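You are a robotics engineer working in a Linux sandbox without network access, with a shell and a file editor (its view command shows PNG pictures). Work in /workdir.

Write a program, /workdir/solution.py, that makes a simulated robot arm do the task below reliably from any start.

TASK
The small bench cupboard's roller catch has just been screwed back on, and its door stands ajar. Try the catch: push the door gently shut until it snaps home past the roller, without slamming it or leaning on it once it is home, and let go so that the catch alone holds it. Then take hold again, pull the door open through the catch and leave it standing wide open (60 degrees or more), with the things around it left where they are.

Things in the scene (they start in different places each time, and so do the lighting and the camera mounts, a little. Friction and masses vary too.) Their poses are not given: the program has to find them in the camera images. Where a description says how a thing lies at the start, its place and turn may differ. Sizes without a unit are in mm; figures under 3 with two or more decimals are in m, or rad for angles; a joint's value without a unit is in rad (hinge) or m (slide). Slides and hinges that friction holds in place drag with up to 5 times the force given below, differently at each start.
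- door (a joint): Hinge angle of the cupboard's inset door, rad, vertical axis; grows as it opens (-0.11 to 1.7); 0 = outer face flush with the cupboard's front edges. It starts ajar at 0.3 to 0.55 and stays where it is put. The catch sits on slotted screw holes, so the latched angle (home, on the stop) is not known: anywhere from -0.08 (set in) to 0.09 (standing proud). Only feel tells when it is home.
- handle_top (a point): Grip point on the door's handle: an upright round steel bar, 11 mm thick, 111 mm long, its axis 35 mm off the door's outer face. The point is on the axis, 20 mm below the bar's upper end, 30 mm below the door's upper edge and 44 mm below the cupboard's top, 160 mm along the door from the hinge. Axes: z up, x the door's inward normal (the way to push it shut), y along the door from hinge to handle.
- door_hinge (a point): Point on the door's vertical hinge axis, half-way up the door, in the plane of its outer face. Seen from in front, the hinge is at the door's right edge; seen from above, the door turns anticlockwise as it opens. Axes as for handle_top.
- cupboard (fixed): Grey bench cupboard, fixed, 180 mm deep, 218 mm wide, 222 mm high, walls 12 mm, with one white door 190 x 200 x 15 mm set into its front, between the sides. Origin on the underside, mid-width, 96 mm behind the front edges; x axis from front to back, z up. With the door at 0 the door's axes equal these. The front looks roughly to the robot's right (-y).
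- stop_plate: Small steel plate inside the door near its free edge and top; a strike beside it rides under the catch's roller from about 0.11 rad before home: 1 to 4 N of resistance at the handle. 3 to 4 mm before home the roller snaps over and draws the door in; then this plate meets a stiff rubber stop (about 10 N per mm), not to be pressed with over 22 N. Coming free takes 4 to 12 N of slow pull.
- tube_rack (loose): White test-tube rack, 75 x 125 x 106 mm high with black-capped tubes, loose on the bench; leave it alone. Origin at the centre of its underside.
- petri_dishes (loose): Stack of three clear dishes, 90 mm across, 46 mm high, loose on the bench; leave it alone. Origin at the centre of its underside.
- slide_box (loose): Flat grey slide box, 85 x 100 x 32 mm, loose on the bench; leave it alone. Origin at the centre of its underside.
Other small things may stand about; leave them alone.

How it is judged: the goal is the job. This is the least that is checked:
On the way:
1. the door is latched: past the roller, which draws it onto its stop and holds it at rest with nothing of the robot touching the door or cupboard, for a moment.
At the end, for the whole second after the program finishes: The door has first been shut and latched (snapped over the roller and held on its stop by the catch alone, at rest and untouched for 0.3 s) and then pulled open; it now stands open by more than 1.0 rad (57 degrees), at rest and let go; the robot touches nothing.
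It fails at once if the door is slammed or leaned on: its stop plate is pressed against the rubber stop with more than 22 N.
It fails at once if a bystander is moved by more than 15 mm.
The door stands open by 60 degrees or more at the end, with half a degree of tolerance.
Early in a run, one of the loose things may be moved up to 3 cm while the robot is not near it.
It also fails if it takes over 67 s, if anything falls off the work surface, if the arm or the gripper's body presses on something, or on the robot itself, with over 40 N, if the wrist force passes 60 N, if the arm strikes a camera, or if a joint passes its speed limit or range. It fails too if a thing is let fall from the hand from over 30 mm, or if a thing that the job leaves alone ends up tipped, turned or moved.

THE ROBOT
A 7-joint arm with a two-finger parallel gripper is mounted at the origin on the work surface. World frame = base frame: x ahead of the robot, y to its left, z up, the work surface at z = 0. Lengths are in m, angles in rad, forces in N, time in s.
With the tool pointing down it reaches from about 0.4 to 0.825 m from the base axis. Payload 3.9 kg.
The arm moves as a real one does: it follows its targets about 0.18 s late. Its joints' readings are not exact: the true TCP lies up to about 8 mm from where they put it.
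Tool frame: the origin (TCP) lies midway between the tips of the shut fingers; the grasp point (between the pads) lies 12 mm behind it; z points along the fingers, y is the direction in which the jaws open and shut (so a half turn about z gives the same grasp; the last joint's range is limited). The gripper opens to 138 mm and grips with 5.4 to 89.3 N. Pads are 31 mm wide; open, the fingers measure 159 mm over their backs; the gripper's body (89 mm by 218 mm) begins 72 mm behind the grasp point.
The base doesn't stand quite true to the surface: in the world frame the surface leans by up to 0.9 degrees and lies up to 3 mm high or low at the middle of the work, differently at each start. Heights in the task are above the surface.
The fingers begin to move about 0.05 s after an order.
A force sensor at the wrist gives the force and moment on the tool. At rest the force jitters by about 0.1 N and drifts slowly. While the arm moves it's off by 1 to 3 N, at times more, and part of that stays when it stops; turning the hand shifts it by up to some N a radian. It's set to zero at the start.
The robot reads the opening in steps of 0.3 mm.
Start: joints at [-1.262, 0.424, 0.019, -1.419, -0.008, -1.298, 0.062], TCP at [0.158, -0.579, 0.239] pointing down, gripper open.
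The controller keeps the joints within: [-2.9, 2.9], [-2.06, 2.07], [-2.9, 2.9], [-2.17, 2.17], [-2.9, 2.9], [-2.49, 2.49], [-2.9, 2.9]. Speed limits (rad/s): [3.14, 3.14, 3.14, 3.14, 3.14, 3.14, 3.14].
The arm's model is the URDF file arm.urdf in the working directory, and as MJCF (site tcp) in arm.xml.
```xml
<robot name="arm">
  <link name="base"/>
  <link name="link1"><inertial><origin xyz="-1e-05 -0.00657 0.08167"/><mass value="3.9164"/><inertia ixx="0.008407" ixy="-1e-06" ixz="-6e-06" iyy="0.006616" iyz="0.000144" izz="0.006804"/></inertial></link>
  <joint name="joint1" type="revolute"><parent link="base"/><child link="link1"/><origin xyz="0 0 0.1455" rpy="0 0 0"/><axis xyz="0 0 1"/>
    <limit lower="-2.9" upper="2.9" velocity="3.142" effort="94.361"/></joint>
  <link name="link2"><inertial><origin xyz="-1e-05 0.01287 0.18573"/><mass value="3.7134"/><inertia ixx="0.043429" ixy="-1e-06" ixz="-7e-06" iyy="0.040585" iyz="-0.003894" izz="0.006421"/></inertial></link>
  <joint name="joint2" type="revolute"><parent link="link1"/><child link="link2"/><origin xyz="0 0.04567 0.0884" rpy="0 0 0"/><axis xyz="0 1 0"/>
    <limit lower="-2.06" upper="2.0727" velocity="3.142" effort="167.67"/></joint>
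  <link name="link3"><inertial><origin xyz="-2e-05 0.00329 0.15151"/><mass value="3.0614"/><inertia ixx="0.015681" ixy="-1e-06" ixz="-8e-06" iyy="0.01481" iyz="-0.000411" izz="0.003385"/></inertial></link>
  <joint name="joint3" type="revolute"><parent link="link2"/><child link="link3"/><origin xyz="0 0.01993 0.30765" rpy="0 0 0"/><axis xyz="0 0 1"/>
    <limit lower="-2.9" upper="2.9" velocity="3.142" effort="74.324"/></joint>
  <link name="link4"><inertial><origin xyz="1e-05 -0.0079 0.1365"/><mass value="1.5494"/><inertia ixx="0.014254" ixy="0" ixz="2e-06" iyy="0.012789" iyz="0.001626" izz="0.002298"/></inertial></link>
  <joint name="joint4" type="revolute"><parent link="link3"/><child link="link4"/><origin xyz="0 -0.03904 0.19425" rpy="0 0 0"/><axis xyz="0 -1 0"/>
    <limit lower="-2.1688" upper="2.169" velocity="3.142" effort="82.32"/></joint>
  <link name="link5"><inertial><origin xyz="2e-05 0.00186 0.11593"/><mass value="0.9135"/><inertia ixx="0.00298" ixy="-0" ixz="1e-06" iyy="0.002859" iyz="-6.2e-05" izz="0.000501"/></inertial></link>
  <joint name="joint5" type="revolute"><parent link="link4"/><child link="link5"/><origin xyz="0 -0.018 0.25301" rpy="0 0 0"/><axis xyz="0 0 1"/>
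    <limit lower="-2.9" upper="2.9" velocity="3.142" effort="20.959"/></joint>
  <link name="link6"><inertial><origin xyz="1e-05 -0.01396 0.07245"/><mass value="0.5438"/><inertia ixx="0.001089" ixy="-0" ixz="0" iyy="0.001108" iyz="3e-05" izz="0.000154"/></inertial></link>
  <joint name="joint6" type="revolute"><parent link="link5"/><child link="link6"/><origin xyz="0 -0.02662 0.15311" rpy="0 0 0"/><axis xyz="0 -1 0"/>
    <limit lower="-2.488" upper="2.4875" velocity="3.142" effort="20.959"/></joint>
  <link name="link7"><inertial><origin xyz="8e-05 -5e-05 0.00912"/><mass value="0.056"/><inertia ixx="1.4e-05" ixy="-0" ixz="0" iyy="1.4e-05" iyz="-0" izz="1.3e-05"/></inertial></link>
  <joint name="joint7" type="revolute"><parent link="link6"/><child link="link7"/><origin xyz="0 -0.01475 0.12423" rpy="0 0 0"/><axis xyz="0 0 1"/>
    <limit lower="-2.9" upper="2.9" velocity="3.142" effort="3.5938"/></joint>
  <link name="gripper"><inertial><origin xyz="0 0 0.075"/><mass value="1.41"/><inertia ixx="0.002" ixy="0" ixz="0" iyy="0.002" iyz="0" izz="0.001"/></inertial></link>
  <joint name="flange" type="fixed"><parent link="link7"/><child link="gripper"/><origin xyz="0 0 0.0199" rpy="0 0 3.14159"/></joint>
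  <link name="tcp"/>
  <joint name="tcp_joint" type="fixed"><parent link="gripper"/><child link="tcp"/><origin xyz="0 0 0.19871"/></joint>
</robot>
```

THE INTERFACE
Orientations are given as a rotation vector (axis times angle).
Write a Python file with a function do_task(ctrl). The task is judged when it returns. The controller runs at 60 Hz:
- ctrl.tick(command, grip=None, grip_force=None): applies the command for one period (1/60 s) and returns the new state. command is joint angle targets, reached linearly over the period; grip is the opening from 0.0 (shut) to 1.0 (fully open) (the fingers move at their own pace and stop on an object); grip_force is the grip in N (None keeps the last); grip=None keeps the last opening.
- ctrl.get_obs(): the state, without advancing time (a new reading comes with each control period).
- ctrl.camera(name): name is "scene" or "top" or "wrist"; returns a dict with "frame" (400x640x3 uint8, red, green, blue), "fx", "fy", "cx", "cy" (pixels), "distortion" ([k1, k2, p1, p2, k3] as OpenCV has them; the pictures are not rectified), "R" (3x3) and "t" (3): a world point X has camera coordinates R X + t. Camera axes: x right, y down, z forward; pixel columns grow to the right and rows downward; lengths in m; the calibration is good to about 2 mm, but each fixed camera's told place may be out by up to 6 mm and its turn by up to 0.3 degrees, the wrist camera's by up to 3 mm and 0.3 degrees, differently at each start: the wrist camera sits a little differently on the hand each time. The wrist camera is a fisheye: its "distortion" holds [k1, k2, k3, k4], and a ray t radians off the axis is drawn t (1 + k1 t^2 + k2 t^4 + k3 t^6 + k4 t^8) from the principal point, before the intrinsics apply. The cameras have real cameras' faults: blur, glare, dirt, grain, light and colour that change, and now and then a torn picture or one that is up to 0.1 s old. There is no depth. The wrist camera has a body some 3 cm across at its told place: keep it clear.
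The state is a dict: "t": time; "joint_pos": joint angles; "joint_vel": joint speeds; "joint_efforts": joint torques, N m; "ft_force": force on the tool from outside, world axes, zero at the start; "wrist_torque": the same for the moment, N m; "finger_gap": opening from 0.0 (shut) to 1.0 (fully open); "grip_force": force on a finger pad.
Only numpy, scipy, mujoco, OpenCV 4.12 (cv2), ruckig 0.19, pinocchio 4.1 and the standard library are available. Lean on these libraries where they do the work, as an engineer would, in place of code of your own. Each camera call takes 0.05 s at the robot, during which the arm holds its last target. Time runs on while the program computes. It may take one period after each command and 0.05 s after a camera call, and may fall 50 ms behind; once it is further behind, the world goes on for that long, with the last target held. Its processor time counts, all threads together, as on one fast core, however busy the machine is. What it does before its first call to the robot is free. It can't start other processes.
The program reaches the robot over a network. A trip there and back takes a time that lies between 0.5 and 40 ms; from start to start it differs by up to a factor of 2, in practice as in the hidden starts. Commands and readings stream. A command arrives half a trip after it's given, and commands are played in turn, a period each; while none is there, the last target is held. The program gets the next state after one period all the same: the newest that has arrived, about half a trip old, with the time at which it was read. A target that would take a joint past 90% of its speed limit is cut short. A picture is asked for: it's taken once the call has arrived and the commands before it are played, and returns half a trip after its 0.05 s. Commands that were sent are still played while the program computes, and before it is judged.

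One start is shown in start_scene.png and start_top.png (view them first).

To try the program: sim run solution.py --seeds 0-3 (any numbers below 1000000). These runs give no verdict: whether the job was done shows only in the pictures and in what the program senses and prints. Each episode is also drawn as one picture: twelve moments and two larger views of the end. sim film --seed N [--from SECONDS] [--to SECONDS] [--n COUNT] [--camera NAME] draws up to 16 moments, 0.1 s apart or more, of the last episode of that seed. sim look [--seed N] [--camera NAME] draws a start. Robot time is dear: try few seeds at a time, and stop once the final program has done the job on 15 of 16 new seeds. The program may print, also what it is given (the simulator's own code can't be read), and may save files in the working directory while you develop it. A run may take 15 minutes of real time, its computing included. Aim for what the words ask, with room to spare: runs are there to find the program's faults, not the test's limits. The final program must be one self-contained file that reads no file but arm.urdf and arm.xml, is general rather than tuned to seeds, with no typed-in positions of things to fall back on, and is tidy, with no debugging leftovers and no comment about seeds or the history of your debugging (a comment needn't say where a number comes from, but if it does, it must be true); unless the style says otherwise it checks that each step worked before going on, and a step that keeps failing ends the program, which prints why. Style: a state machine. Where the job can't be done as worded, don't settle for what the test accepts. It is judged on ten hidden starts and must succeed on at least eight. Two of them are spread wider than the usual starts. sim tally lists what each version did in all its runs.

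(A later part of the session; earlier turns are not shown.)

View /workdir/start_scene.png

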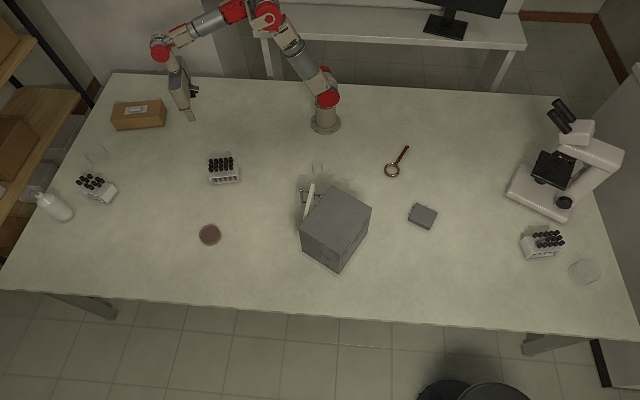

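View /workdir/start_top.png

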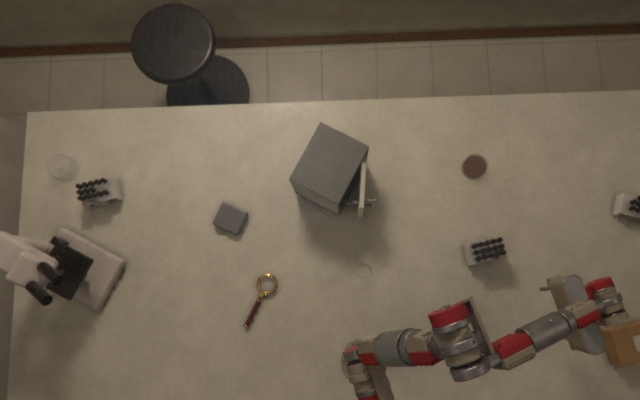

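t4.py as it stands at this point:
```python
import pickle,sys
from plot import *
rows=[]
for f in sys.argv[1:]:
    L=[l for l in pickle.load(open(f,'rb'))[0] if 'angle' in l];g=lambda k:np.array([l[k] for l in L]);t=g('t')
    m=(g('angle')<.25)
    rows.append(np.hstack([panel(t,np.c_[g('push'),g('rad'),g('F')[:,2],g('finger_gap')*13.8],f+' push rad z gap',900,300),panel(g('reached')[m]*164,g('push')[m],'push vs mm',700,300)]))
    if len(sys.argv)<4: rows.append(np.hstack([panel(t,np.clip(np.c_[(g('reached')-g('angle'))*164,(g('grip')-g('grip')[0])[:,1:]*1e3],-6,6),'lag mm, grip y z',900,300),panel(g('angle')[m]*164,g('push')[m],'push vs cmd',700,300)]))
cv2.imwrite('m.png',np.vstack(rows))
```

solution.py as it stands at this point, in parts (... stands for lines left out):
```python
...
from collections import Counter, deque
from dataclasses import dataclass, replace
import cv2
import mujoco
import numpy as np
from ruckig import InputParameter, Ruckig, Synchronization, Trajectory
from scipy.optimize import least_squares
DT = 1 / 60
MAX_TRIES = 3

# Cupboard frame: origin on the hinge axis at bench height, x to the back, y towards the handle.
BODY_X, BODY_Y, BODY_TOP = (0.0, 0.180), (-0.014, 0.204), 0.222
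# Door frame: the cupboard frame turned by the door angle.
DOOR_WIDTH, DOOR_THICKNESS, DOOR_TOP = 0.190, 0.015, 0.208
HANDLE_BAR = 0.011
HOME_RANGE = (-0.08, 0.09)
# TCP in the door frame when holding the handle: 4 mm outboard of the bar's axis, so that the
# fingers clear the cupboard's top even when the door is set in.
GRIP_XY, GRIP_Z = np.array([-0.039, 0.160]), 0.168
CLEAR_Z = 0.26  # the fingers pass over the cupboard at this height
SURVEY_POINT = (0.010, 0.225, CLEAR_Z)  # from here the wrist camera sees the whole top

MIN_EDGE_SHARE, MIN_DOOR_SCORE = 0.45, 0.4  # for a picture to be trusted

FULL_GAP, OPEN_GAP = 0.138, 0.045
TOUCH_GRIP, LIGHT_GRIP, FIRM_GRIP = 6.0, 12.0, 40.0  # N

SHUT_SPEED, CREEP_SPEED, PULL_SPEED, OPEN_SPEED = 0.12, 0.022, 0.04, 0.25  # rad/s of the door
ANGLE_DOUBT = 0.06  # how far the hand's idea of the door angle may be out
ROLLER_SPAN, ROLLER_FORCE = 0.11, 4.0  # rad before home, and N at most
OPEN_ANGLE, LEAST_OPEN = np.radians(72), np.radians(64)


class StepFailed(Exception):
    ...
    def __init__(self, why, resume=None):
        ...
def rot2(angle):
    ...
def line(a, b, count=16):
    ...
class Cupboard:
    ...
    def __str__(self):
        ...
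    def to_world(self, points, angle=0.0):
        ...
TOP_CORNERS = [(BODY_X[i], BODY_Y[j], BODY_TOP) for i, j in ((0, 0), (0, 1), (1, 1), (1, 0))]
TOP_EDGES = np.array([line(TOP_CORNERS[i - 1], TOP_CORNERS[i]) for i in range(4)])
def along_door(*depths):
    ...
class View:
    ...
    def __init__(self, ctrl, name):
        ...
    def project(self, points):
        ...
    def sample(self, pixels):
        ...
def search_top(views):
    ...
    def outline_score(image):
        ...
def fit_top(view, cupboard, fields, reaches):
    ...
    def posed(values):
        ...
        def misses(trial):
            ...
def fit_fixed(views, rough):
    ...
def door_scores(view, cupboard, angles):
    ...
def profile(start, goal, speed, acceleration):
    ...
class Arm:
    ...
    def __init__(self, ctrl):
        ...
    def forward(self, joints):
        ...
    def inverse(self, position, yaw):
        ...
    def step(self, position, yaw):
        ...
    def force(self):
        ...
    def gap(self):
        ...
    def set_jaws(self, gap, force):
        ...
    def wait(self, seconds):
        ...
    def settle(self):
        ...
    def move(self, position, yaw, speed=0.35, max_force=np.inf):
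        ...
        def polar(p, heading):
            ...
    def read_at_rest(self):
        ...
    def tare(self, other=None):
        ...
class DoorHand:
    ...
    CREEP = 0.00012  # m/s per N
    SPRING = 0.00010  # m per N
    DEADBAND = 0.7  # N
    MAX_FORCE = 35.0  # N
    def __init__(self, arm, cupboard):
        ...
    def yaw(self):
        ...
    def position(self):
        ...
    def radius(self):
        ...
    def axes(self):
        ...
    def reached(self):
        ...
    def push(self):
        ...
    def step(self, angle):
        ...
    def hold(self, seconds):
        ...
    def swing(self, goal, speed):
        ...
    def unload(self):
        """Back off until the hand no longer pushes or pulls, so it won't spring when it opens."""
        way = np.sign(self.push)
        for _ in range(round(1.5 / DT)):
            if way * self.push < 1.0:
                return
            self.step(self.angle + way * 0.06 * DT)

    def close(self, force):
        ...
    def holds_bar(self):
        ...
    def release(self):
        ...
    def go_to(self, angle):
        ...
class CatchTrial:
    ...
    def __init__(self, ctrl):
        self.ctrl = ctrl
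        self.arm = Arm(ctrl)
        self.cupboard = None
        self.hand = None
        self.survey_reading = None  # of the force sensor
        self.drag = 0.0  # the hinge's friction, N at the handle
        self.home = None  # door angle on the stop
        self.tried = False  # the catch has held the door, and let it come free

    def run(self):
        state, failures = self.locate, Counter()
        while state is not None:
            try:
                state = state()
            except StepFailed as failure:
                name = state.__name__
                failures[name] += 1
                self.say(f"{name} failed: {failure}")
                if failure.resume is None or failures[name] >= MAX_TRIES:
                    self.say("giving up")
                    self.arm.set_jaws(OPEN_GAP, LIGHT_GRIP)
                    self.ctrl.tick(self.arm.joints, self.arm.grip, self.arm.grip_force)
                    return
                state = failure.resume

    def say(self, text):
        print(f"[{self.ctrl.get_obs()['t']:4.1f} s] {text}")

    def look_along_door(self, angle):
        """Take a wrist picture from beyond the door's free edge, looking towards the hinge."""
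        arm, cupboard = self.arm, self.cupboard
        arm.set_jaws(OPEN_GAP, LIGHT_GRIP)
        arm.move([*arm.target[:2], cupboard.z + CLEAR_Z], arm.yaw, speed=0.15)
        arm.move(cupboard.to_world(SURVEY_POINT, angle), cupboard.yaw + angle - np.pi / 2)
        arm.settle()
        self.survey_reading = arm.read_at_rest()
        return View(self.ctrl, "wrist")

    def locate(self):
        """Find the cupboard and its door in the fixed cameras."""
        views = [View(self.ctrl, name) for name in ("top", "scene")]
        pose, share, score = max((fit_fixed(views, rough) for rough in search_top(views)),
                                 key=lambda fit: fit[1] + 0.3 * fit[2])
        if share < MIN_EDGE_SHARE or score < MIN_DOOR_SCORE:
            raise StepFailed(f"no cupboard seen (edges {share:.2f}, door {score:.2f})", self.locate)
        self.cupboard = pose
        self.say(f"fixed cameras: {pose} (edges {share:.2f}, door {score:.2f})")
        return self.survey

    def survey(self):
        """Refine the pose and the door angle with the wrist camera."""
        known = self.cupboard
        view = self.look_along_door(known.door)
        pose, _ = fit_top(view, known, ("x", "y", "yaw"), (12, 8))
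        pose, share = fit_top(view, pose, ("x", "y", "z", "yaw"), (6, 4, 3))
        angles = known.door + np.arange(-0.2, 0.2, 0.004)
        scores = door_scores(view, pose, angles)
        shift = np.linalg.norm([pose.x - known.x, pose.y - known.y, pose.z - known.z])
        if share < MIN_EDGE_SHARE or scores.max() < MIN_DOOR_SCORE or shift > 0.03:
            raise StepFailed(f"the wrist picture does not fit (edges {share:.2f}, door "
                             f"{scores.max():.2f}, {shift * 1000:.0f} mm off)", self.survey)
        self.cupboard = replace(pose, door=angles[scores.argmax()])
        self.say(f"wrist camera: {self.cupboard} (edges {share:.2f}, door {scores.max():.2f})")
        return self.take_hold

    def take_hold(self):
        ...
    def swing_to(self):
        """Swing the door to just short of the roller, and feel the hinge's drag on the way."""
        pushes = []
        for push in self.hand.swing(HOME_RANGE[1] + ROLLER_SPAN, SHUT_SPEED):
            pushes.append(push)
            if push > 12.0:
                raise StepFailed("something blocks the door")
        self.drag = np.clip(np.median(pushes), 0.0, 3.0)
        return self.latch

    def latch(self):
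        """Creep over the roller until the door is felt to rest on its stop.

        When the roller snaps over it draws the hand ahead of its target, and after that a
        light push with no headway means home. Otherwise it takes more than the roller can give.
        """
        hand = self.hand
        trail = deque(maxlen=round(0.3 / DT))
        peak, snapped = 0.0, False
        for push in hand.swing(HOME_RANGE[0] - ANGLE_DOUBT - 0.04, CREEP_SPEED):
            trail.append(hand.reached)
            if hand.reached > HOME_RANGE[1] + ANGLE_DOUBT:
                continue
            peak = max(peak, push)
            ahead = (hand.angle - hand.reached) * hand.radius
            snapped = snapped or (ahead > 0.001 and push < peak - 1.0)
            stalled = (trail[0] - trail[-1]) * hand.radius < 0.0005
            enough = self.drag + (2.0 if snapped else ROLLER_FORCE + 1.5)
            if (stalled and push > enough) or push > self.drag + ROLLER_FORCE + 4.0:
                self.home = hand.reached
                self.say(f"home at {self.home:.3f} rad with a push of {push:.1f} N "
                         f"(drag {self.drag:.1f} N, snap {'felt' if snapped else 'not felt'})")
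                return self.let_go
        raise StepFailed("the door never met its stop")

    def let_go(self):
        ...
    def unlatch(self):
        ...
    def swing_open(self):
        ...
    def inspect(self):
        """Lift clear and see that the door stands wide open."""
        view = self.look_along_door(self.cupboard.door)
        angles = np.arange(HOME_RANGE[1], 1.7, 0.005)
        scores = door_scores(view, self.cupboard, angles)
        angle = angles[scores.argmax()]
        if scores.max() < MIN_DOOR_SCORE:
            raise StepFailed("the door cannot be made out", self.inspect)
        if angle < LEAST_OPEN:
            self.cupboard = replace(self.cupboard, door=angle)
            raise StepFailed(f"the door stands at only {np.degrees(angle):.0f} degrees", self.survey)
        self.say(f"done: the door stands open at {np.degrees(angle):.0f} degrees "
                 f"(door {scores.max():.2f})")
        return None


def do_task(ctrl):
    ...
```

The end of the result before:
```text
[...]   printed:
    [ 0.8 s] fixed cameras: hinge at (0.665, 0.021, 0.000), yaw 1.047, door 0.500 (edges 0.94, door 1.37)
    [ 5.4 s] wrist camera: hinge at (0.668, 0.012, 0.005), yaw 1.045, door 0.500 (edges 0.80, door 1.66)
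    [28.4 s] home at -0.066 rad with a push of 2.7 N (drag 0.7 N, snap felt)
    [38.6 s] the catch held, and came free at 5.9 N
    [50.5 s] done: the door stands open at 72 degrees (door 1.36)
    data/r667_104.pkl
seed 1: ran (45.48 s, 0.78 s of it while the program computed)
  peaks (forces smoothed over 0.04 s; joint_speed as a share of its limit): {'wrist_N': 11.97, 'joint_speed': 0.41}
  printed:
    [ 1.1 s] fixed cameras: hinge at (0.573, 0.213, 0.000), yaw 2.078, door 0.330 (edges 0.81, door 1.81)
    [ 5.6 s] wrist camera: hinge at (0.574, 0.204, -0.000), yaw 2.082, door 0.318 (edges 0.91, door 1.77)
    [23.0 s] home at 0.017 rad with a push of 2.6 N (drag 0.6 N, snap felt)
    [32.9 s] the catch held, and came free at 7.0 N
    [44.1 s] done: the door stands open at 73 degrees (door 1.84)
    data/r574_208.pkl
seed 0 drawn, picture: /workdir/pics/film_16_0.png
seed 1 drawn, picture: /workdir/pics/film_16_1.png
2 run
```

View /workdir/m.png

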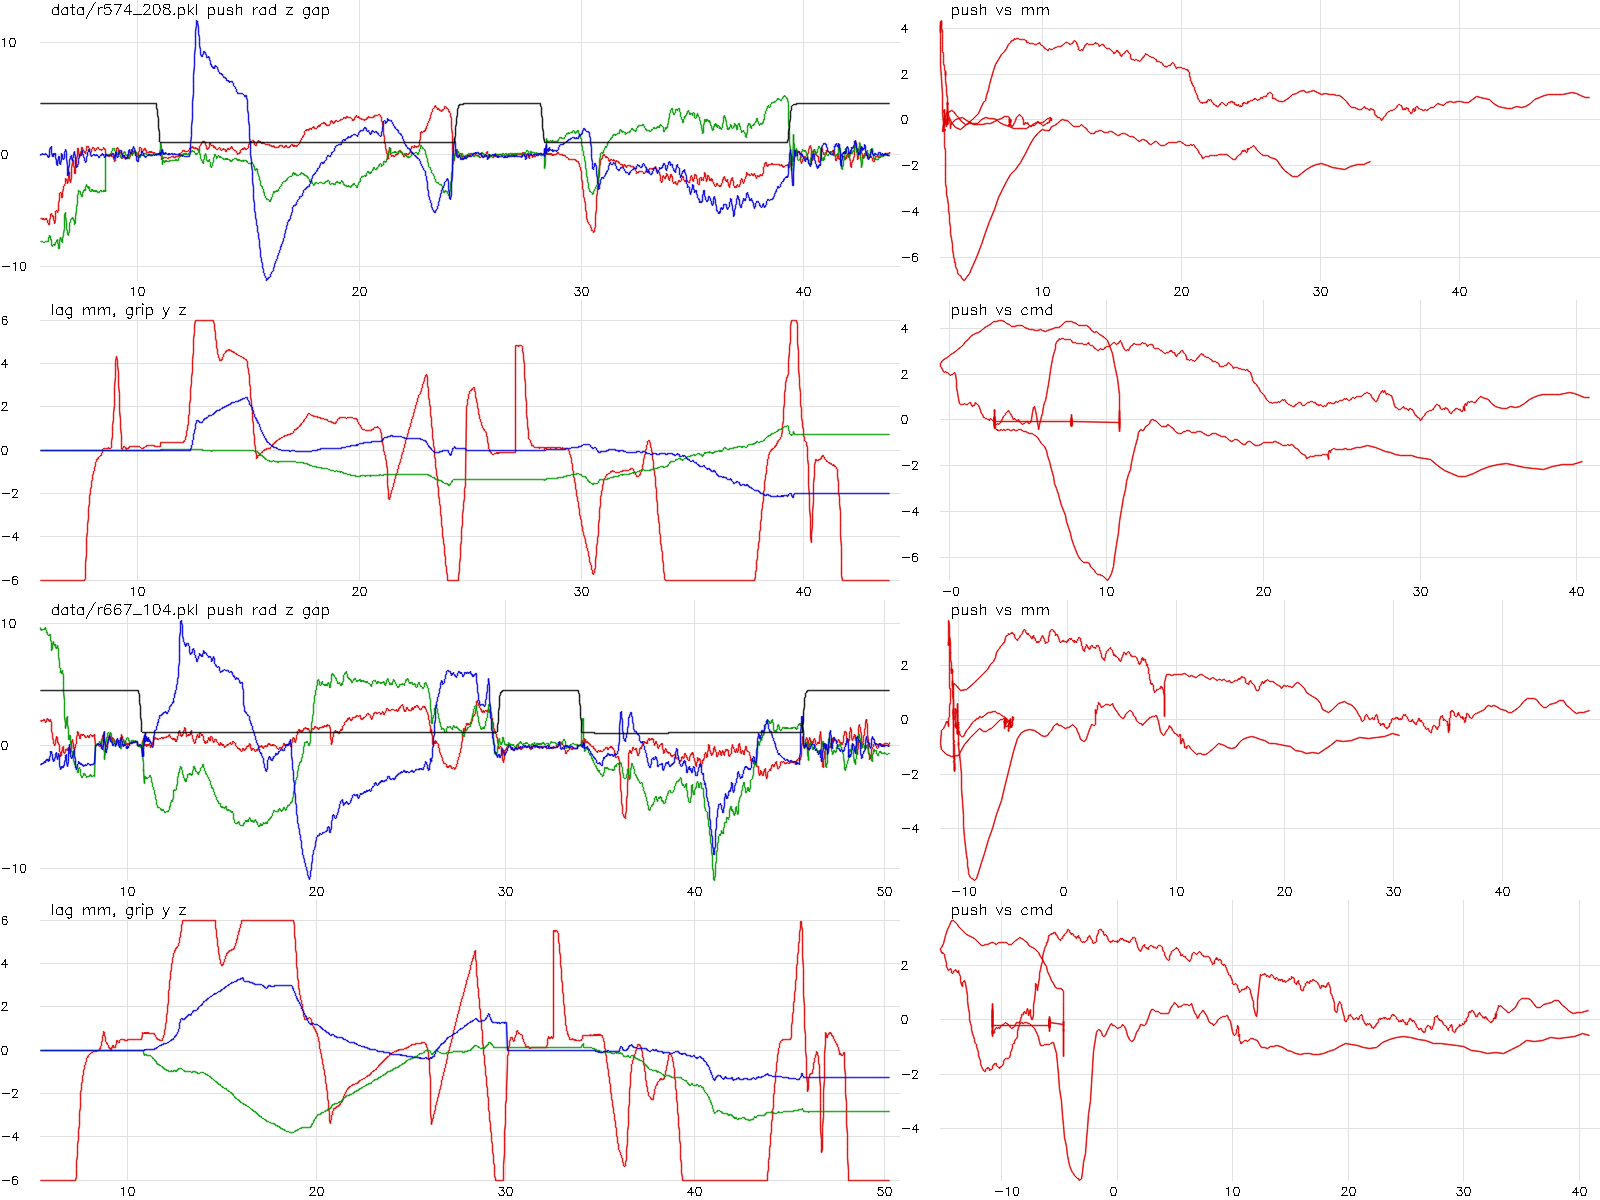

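```bash
cd /workdir; cat > edit.py <<'E'
s=open('solution.py').read()
a=s.index('        When the roller snaps over it draws');b=s.index('                self.home = hand.reached')
s=s[:a]+'''        When the roller snaps over, the push drops and the hand leaps ahead; if it then makes
        no more headway, a light push means home. Without that sign, it takes a push greater
        than the roller can resist.
        """
        hand = self.hand
        window = 0.4  # s
        angles, pushes = (deque(maxlen=round(window / DT)) for _ in range(2))
        snap_angle = np.inf
        for push in hand.swing(HOME_RANGE[0] - ANGLE_DOUBT - 0.04, CREEP_SPEED):
            angles.append(hand.reached)
            pushes.append(push)
            headway = (angles[0] - angles[-1]) * hand.radius
            if headway > CREEP_SPEED * window * hand.radius + 0.0015 and push < max(pushes) - 1.0:
                snap_angle = angles[-1]
            snapped = (snap_angle - angles[-1]) * hand.radius < 0.002
            enough = self.drag + (2.0 if snapped else ROLLER_FORCE + 1.5)
            if (headway < 0.0006 and push > enough) or push > self.drag + ROLLER_FORCE + 4.0:
                if angles[-1] > HOME_RANGE[1] + ANGLE_DOUBT:
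                    hand.unload()
                    raise StepFailed("the door stopped short of the catch", self.latch)
'''+s[b:]
s=s.replace("0.12, 0.022, 0.04, 0.25","0.12, 0.026, 0.05, 0.25")
s=s.replace("        pushes = []\n","        pushes = [0.0]\n")
open('solution.py','w').write(s)
E
python edit.py; mv data/r*.pkl old; cat solution.py wrap.txt > dev.py; sim run dev.py --seeds 2-7; python t4.py data/r*.pkl
```

View /workdir/m.png

```text
seed 2: ran (47.86 s, 0.53 s of it while the program computed)
  peaks (forces smoothed over 0.04 s; joint_speed as a share of its limit): {'wrist_N': 17.27, 'joint_speed': 0.4}
  printed:
    [ 0.8 s] fixed cameras: hinge at (0.691, 0.062, 0.000), yaw 1.198, door 0.530 (edges 0.93, door 1.58)
    [ 5.3 s] wrist camera: hinge at (0.686, 0.050, 0.000), yaw 1.188, door 0.538 (edges 0.81, door 1.85)
    [24.7 s] home at -0.020 rad with a push of 2.8 N (drag 0.6 N, snap felt)
    [35.2 s] the catch held, and came free at 6.9 N
    [46.5 s] done: the door stands open at 72 degrees (door 1.74)
    data/r686_118.pkl
seed 3: ran (41.25 s, 0.57 s of it while the program computed)
  peaks (forces smoothed over 0.04 s; joint_speed as a share of its limit): {'wrist_N': 10.25, 'joint_speed': 0.41}
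  printed:
    [ 0.8 s] fixed cameras: hinge at (0.587, 0.124, 0.000), yaw 1.797, door 0.370 (edges 0.94, door 1.86)
    [ 5.5 s] wrist camera: hinge at (0.588, 0.122, -0.001), yaw 1.812, door 0.354 (edges 0.80, door 1.91)
    [20.1 s] home at 0.050 rad with a push of 2.8 N (drag 0.8 N, snap felt)
    [29.0 s] the catch held, and came free at 5.0 N
    [39.8 s] done: the door stands open at 72 degrees (door 1.24)
    data/r588_181.pkl
seed 4: ran (46.6 s, 0.53 s of it while the program computed)
  peaks (forces smoothed over 0.04 s; joint_speed as a share of its limit): {'wrist_N': 14.49, 'joint_speed': 0.41}
  printed:
    [ 0.8 s] fixed cameras: hinge at (0.685, 0.010, 0.000), yaw 1.476, door 0.550 (edges 0.83, door 1.68)
    [ 4.9 s] wrist camera: hinge at (0.695, 0.005, -0.002), yaw 1.487, door 0.554 (edges 0.83, door 0.76)
    [24.2 s] home at -0.002 rad with a push of 2.7 N (drag 0.7 N, snap felt)
    [34.1 s] the catch held, and came free at 7.2 N
    [45.1 s] done: the door stands open at 70 degrees (door 1.14)
    data/r695_148.pkl
seed 5: ran (42.73 s, 0.53 s of it while the program computed)
  peaks (forces smoothed over 0.04 s; joint_speed as a share of its limit): {'wrist_N': 18.43, 'joint_speed': 0.4}
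  printed:
    [ 0.8 s] fixed cameras: hinge at (0.619, -0.005, 0.000), yaw 1.091, door 0.380 (edges 0.88, door 1.53)
    [ 5.3 s] wrist camera: hinge at (0.625, -0.012, -0.002), yaw 1.089, door 0.380 (edges 0.78, door 1.70)
    [20.4 s] home at 0.056 rad with a push of 3.1 N (drag 0.8 N, snap felt)
    [29.9 s] the catch held, and came free at 6.0 N
    [41.3 s] done: the door stands open at 72 degrees (door 1.46)
    data/r624_108.pkl
seed 6: ran (46.48 s, 0.66 s of it while the program computed)
  peaks (forces smoothed over 0.04 s; joint_speed as a share of its limit): {'wrist_N': 12.29, 'joint_speed': 0.41}
  printed:
    [ 0.9 s] fixed cameras: hinge at (0.657, 0.086, 0.000), yaw 1.788, door 0.310 (edges 0.81, door 1.59)
    [ 5.3 s] wrist camera: hinge at (0.661, 0.080, 0.004), yaw 1.788, door 0.286 (edges 0.81, door 1.10)
    [24.8 s] home at -0.099 rad with a push of 2.5 N (drag 0.5 N, snap felt)
    [33.3 s] the catch held, and came free at 6.3 N
    [45.0 s] done: the door stands open at 72 degrees (door 1.08)
    data/r661_178.pkl
seed 7: ran (45.24 s, 0.63 s of it while the program computed)
  peaks (forces smoothed over 0.04 s; joint_speed as a share of its limit): {'wrist_N': 15.32, 'joint_speed': 0.4}
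  printed:
    [ 0.9 s] fixed cameras: hinge at (0.665, 0.005, 0.000), yaw 1.074, door 0.550 (edges 0.91, door 1.84)
    [ 5.5 s] wrist camera: hinge at (0.668, -0.002, 0.004), yaw 1.077, door 0.534 (edges 0.88, door 1.94)
    [22.1 s] home at 0.018 rad with a push of 3.0 N (drag 0.9 N, snap felt)
    [32.8 s] the catch held, and came free at 7.4 N
    [43.8 s] done: the door stands open at 72 degrees (door 1.39)
    data/r668_107.pkl
seed 2 drawn, picture: /workdir/pics/film_22_2.png
seed 3 drawn, picture: /workdir/pics/film_22_3.png
seed 4 drawn, picture: /workdir/pics/film_22_4.png
seed 5 drawn, picture: /workdir/pics/film_22_5.png
seed 6 drawn, picture: /workdir/pics/film_22_6.png
seed 7 drawn, picture: /workdir/pics/film_22_7.png
6 run
```

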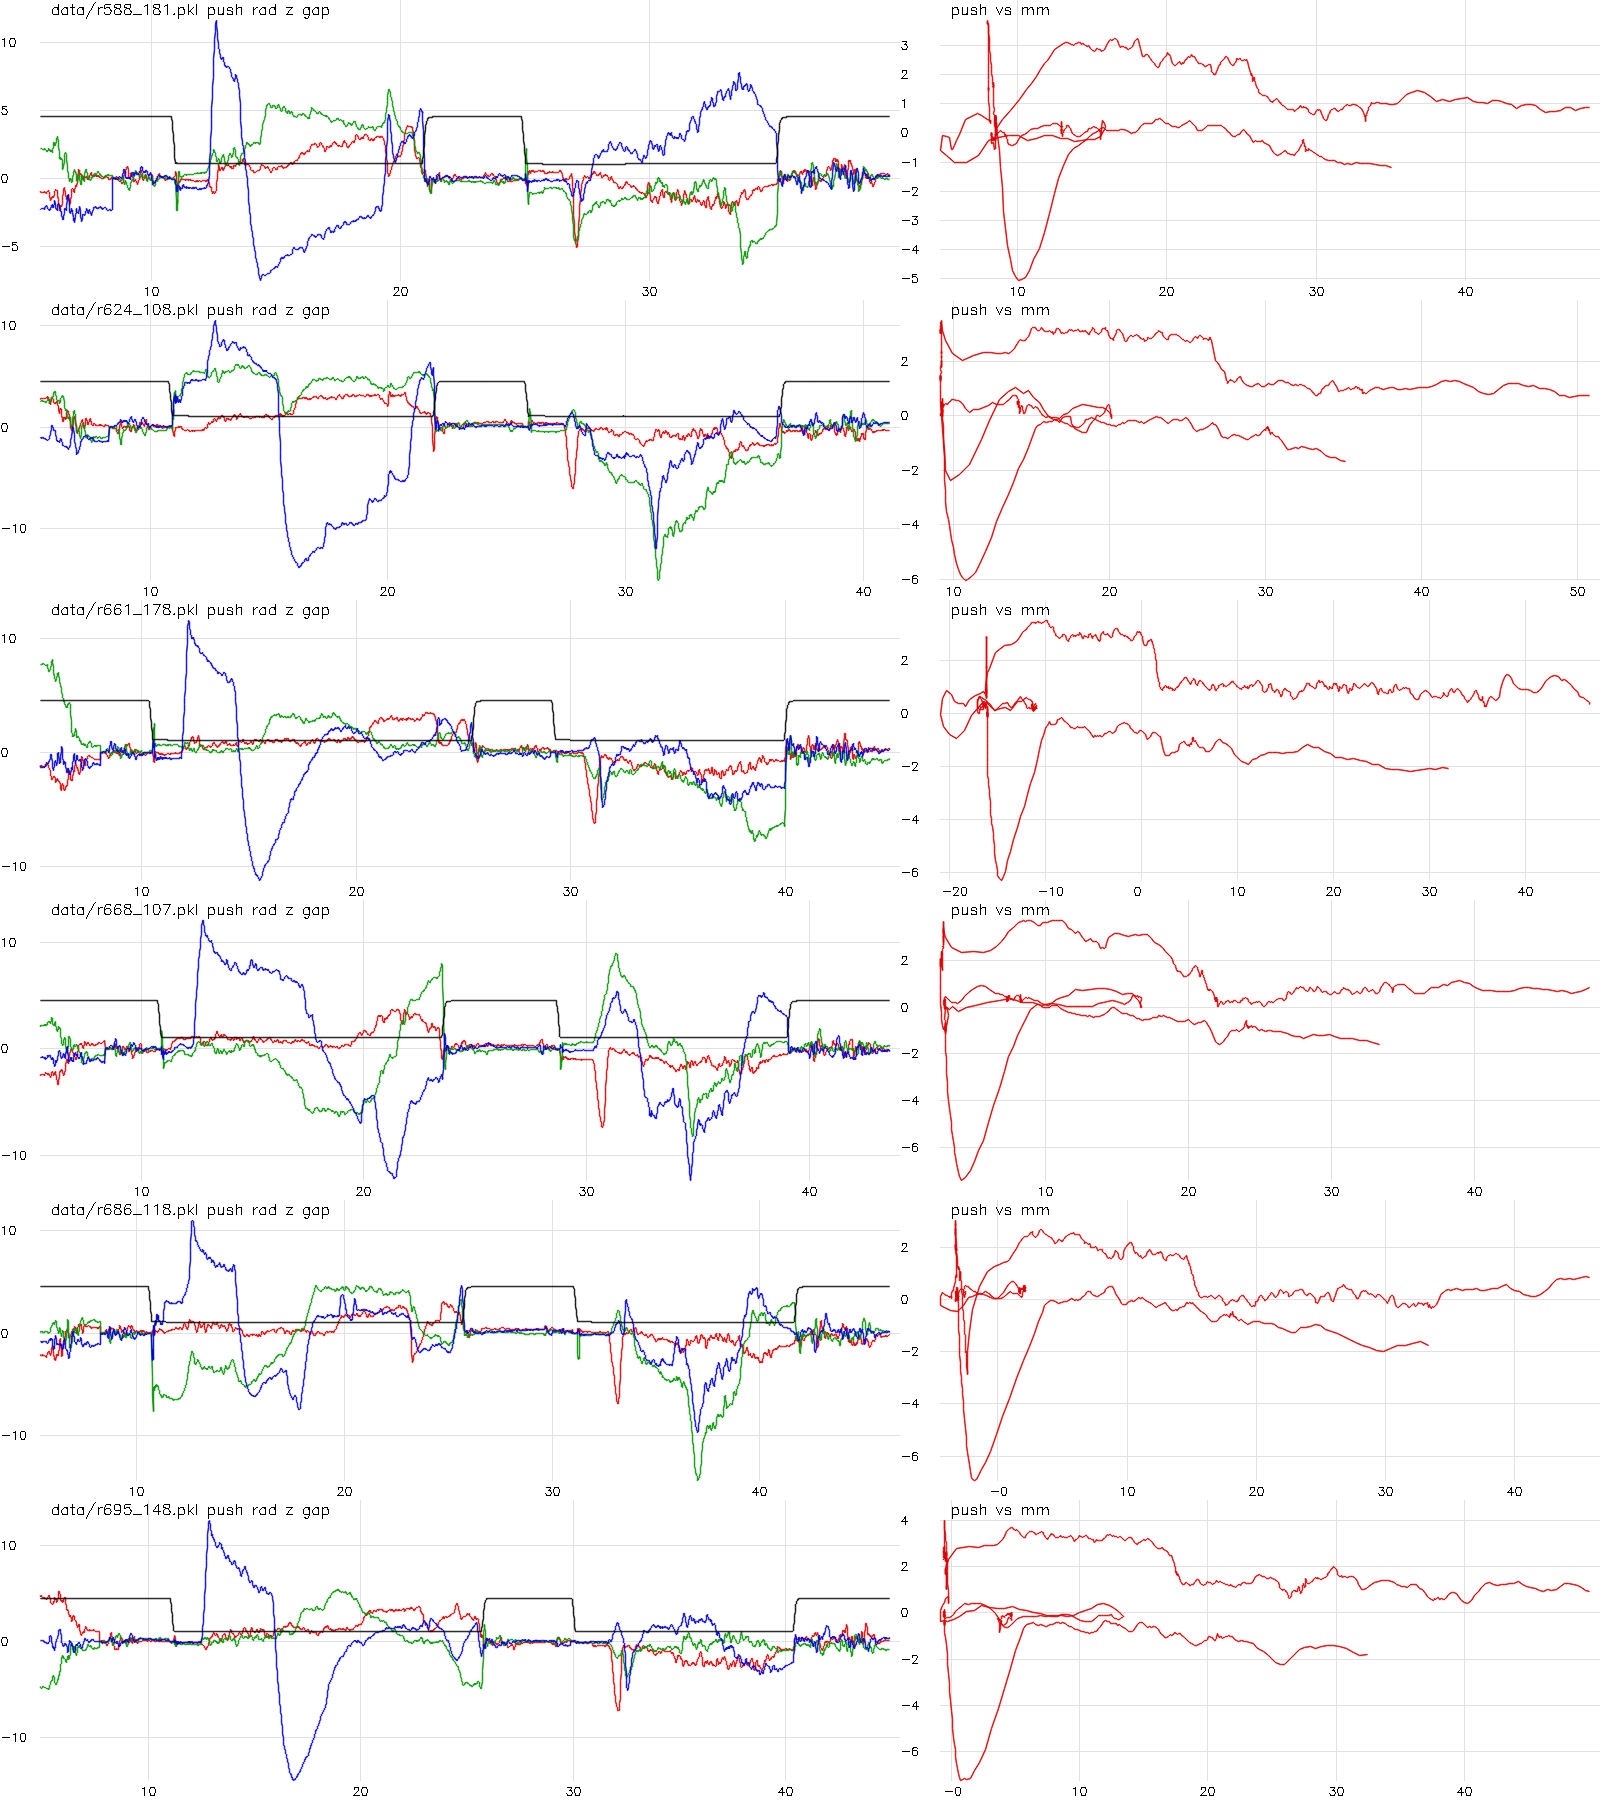

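```bash
cd /workdir; cat > t6.py <<'E'
import pickle,sys
from solution import *
class C:
    def __init__(s,p): s.p=iter(p)
    def camera(s,n): return next(s.p)[1]
rows=[]
for f in sys.argv[1:]:
    c=C(pickle.load(open(f,'rb'))[1]);V=[View(c,n) for n in('top','scene')]
    fits=[fit_fixed(V,r) for r in search_top(V)];known=fits[0][0]
    v=View(c,'wrist');pose,_=fit_top(v,known,("x","y","yaw"),(12,8));pose,sh=fit_top(v,pose,("x","y","z","yaw"),(6,4,3))
    an=known.door+np.arange(-.2,.2,.004);s=door_scores(v,pose,an);a=an[s.argmax()]
    v2=View(c,'wrist');an2=np.arange(.09,1.7,.005);s2=door_scores(v2,pose,an2);a2=an2[s2.argmax()]
    print(f,[(round(x[1],2),round(float(x[2]),2)) for x in fits],'wrist',s.max().round(2),s[abs(an-a)>.06].max().round(2),'end',s2.max().round(2),s2[abs(an2-a2)>.06].max().round(2))
    for w,b in((v,a),(v2,a2)):
        im=w.image[40:250,160:400,::-1];im=cv2.resize(im*255/np.percentile(im,99.5),None,fx=1.66,fy=1.66).clip(0,255).astype(np.uint8)
        for q in np.r_[w.project(pose.to_world(TOP_EDGES)).reshape(-1,2),w.project(pose.to_world(along_door(0,.015),b)).reshape(-1,2)]: cv2.circle(im,tuple(((q-[160,40]+.5)*1.66).astype(int)),1,(0,0,255),-1)
        rows.append(im)
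while len(rows)%4: rows.append(rows[0]*0)
cv2.imwrite('m.png',np.vstack([np.hstack(rows[i:i+4]) for i in range(0,len(rows),4)]))
E
python t6.py data/r*.pkl; sim film --seed 6 --from 23 --to 32 --n 6 --camera wrist
```

View /workdir/m.png

```text
data/r588_181.pkl [(np.float64(0.94), 1.86), (np.float64(0.67), 0.02)] wrist 1.91 0.43 end 1.24 0.04
data/r624_108.pkl [(np.float64(0.88), 1.53), (np.float64(0.66), 0.13)] wrist 1.7 0.44 end 1.46 0.4
data/r661_178.pkl [(np.float64(0.81), 1.59), (np.float64(0.69), 0.03)] wrist 1.1 0.37 end 1.08 0.43
data/r668_107.pkl [(np.float64(0.91), 1.84), (np.float64(0.55), 0.04)] wrist 1.94 -0.02 end 1.39 0.04
data/r686_118.pkl [(np.float64(0.93), 1.58), (np.float64(0.67), 0.02)] wrist 1.85 0.12 end 1.74 0.23
data/r695_148.pkl [(np.float64(0.83), 1.68), (np.float64(0.45), -0.0)] wrist 0.76 0.2 end 1.14 0.22
picture: /workdir/pics/part_0_6.png
```

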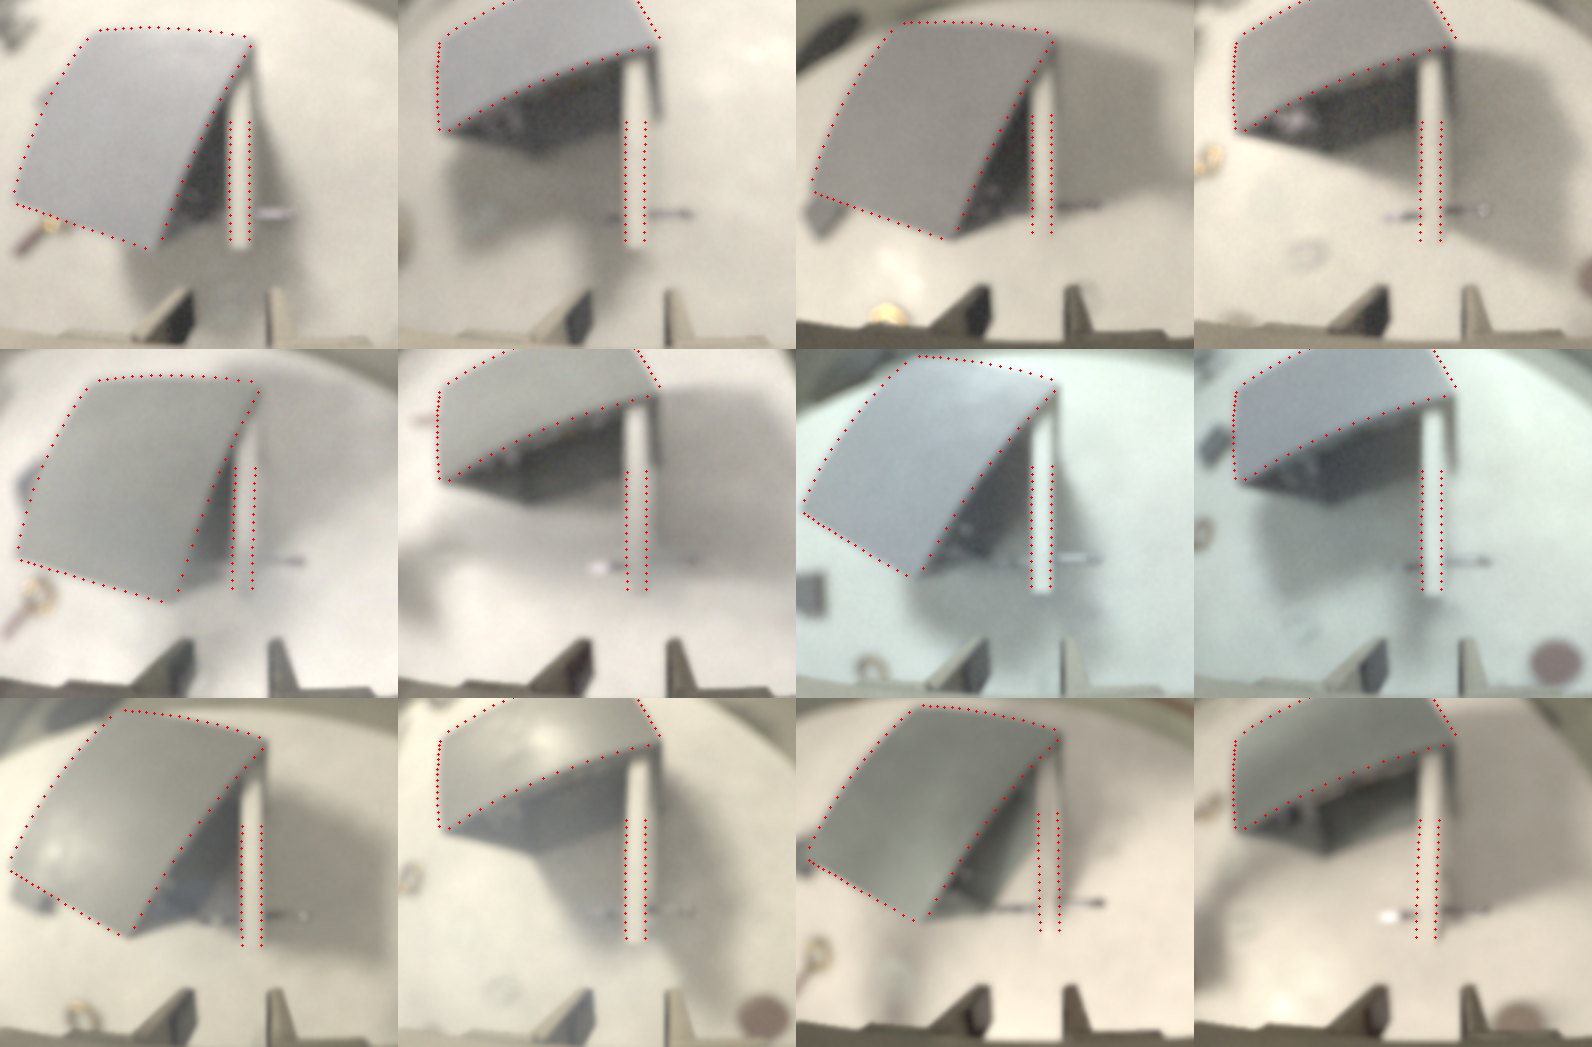

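View /workdir/pics/part_0_6.png

```bash
cd /workdir; cat > edit.py <<'E'
s=open('solution.py').read()
def rep(a,b):
    global s
    assert a in s,a
    s=s.replace(a,b)
rep('''SURVEY_POINT = (0.010, 0.225, CLEAR_Z)  # from here the wrist camera sees the whole top
''','''# TCP places in the door frame from which the wrist camera sees the whole top; one for each try.
VIEWPOINTS = [(x, 0.225, CLEAR_Z) for x in (-0.02, 0.02, -0.05)]
''')
rep("0.45, 0.4  #","0.45, 0.55  #")
rep("def look_along_door(self, angle):","def look_along_door(self, attempt):")
rep('''        arm.move(cupboard.to_world(SURVEY_POINT, angle), cupboard.yaw + angle - np.pi / 2)
''','''        arm.move(cupboard.to_world(VIEWPOINTS[attempt], cupboard.door),
                 cupboard.yaw + cupboard.door - np.pi / 2)
''')
rep("self.look_along_door(known.door)","self.look_along_door(self.failures[self.survey])")
rep("self.look_along_door(self.cupboard.door)","self.look_along_door(self.failures[self.inspect])")
rep("angles = np.arange(HOME_RANGE[1], 1.7, 0.005)","angles = self.cupboard.door + np.arange(-0.4, 0.4, 0.005)")
rep("state, failures = self.locate, Counter()","state = self.locate")
rep('''                name = state.__name__
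                failures[name] += 1
                self.say(f"{name} failed: {failure}")
                if failure.resume is None or failures[name] >= MAX_TRIES:''','''                self.failures[state] += 1
                self.say(f"{state.__name__} failed: {failure}")
                if failure.resume is None or self.failures[state] >= MAX_TRIES:''')
rep("        self.cupboard = None\n","        self.failures = Counter()\n        self.cupboard = None\n")
rep("range(round(1.5 / DT)):\n            if way","range(round(1.0 / DT)):\n            if way")
rep("np.array([-0.039, 0.160])","np.array([-0.040, 0.160])")
rep("4 mm outboard","5 mm outboard")
rep('''        self.say(f"done: the door stands open at {np.degrees(angle):.0f} degrees "
                 f"(door {scores.max():.2f})")''','''        self.say(f"done: the door stands open at {np.degrees(angle):.0f} degrees")''')
rep('''(edges {share:.2f}, door {score:.2f})", self.locate)''','''(fit {share:.2f}, {score:.2f})", self.locate)''')
rep('''{pose} (edges {share:.2f}, door {score:.2f})")''','''{pose} (fit {share:.2f}, {score:.2f})")''')
rep('''(edges {share:.2f}, door {scores.max():.2f})")''','''(fit {share:.2f}, {scores.max():.2f})")''')
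rep('''does not fit (edges {share:.2f}, door "''','''does not match (fit {share:.2f}, "''')
open('solution.py','w').write(s)
E
python edit.py; cat > reach.py <<'E'
from solution import *
import itertools
class C:
    def get_obs(s): return {'joint_pos':[-1.262,0.424,0.019,-1.419,-0.008,-1.298,0.062]}
    def tick(s,q,g,f): s.Q.append(q);return {'joint_pos':q,'ft_force':np.zeros(3)}
for ox,oy,yaw,d in itertools.product((.42,.68),(.05,.3),(45,90,135),(.55,)):
    c=C();c.Q=[];a=Arm(c);y=np.radians(yaw);h=np.array([ox,oy])+rot2(y)@[-.096,-.095];cb=Cupboard(*h,0,y,d)
    try:
        a.move(cb.to_world(VIEWPOINTS[0],d),y+d-np.pi/2)
        for th in (d,.2,-.1,.4,.8,OPEN_ANGLE): a.move(cb.to_world([*GRIP_XY,GRIP_Z],th),y+th-np.pi)
        a.move(cb.to_world(VIEWPOINTS[0],th),y+th-np.pi/2);r='ok'
    except StepFailed as e: r=str(e)
    print(ox,oy,yaw,h.round(2),r,(np.abs(np.diff(c.Q,axis=0)).max()*60).round(2))
E
python reach.py
```

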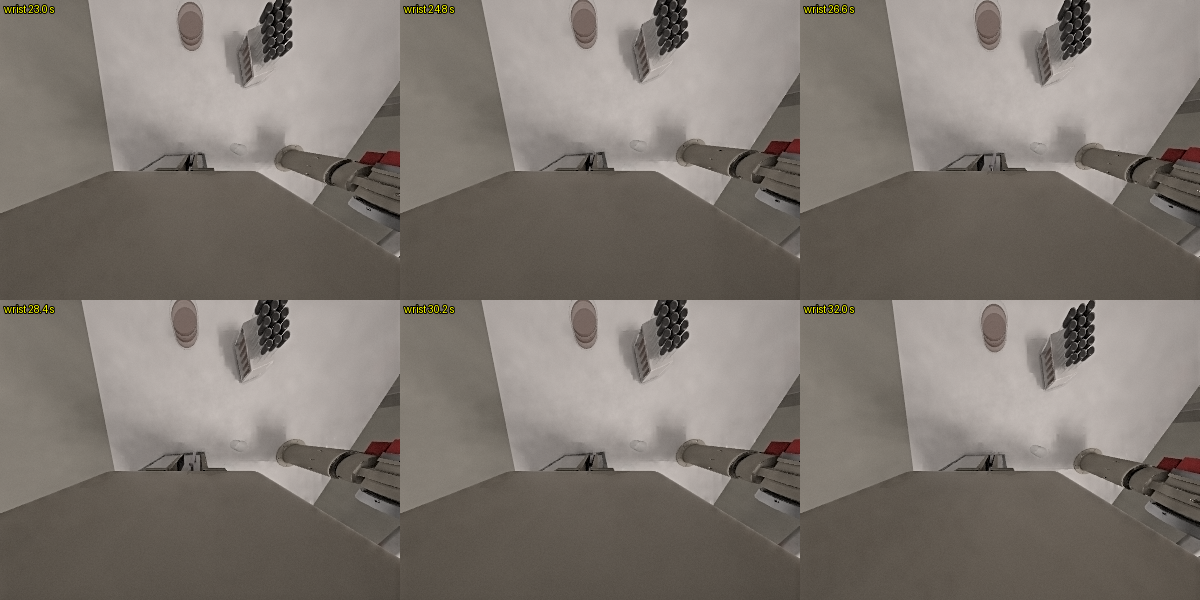

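```text
0.42 0.05 45 [ 0.42 -0.09] [ 0.228 -0.089  0.258] is out of the arm's reach 0.77
0.42 0.05 90 [ 0.52 -0.05] ok 1.3
0.42 0.05 135 [0.56 0.05] ok 1.29
0.42 0.3 45 [0.42 0.16] [0.216 0.188 0.228] is out of the arm's reach 1.03
0.42 0.3 90 [0.52 0.2 ] ok 1.28
0.42 0.3 135 [0.56 0.3 ] ok 1.28
0.68 0.05 45 [ 0.68 -0.09] ok 1.25
0.68 0.05 90 [ 0.78 -0.05] ok 1.26
0.68 0.05 135 [0.82 0.05] [ 0.86  -0.109  0.168] is out of the arm's reach 2.44
0.68 0.3 45 [0.68 0.16] [0.542 0.253 0.168] is out of the arm's reach 1.12
0.68 0.3 90 [0.78 0.2 ] ok 1.26
0.68 0.3 135 [0.82 0.3 ] [0.856 0.14  0.168] is out of the arm's reach 6.17
```

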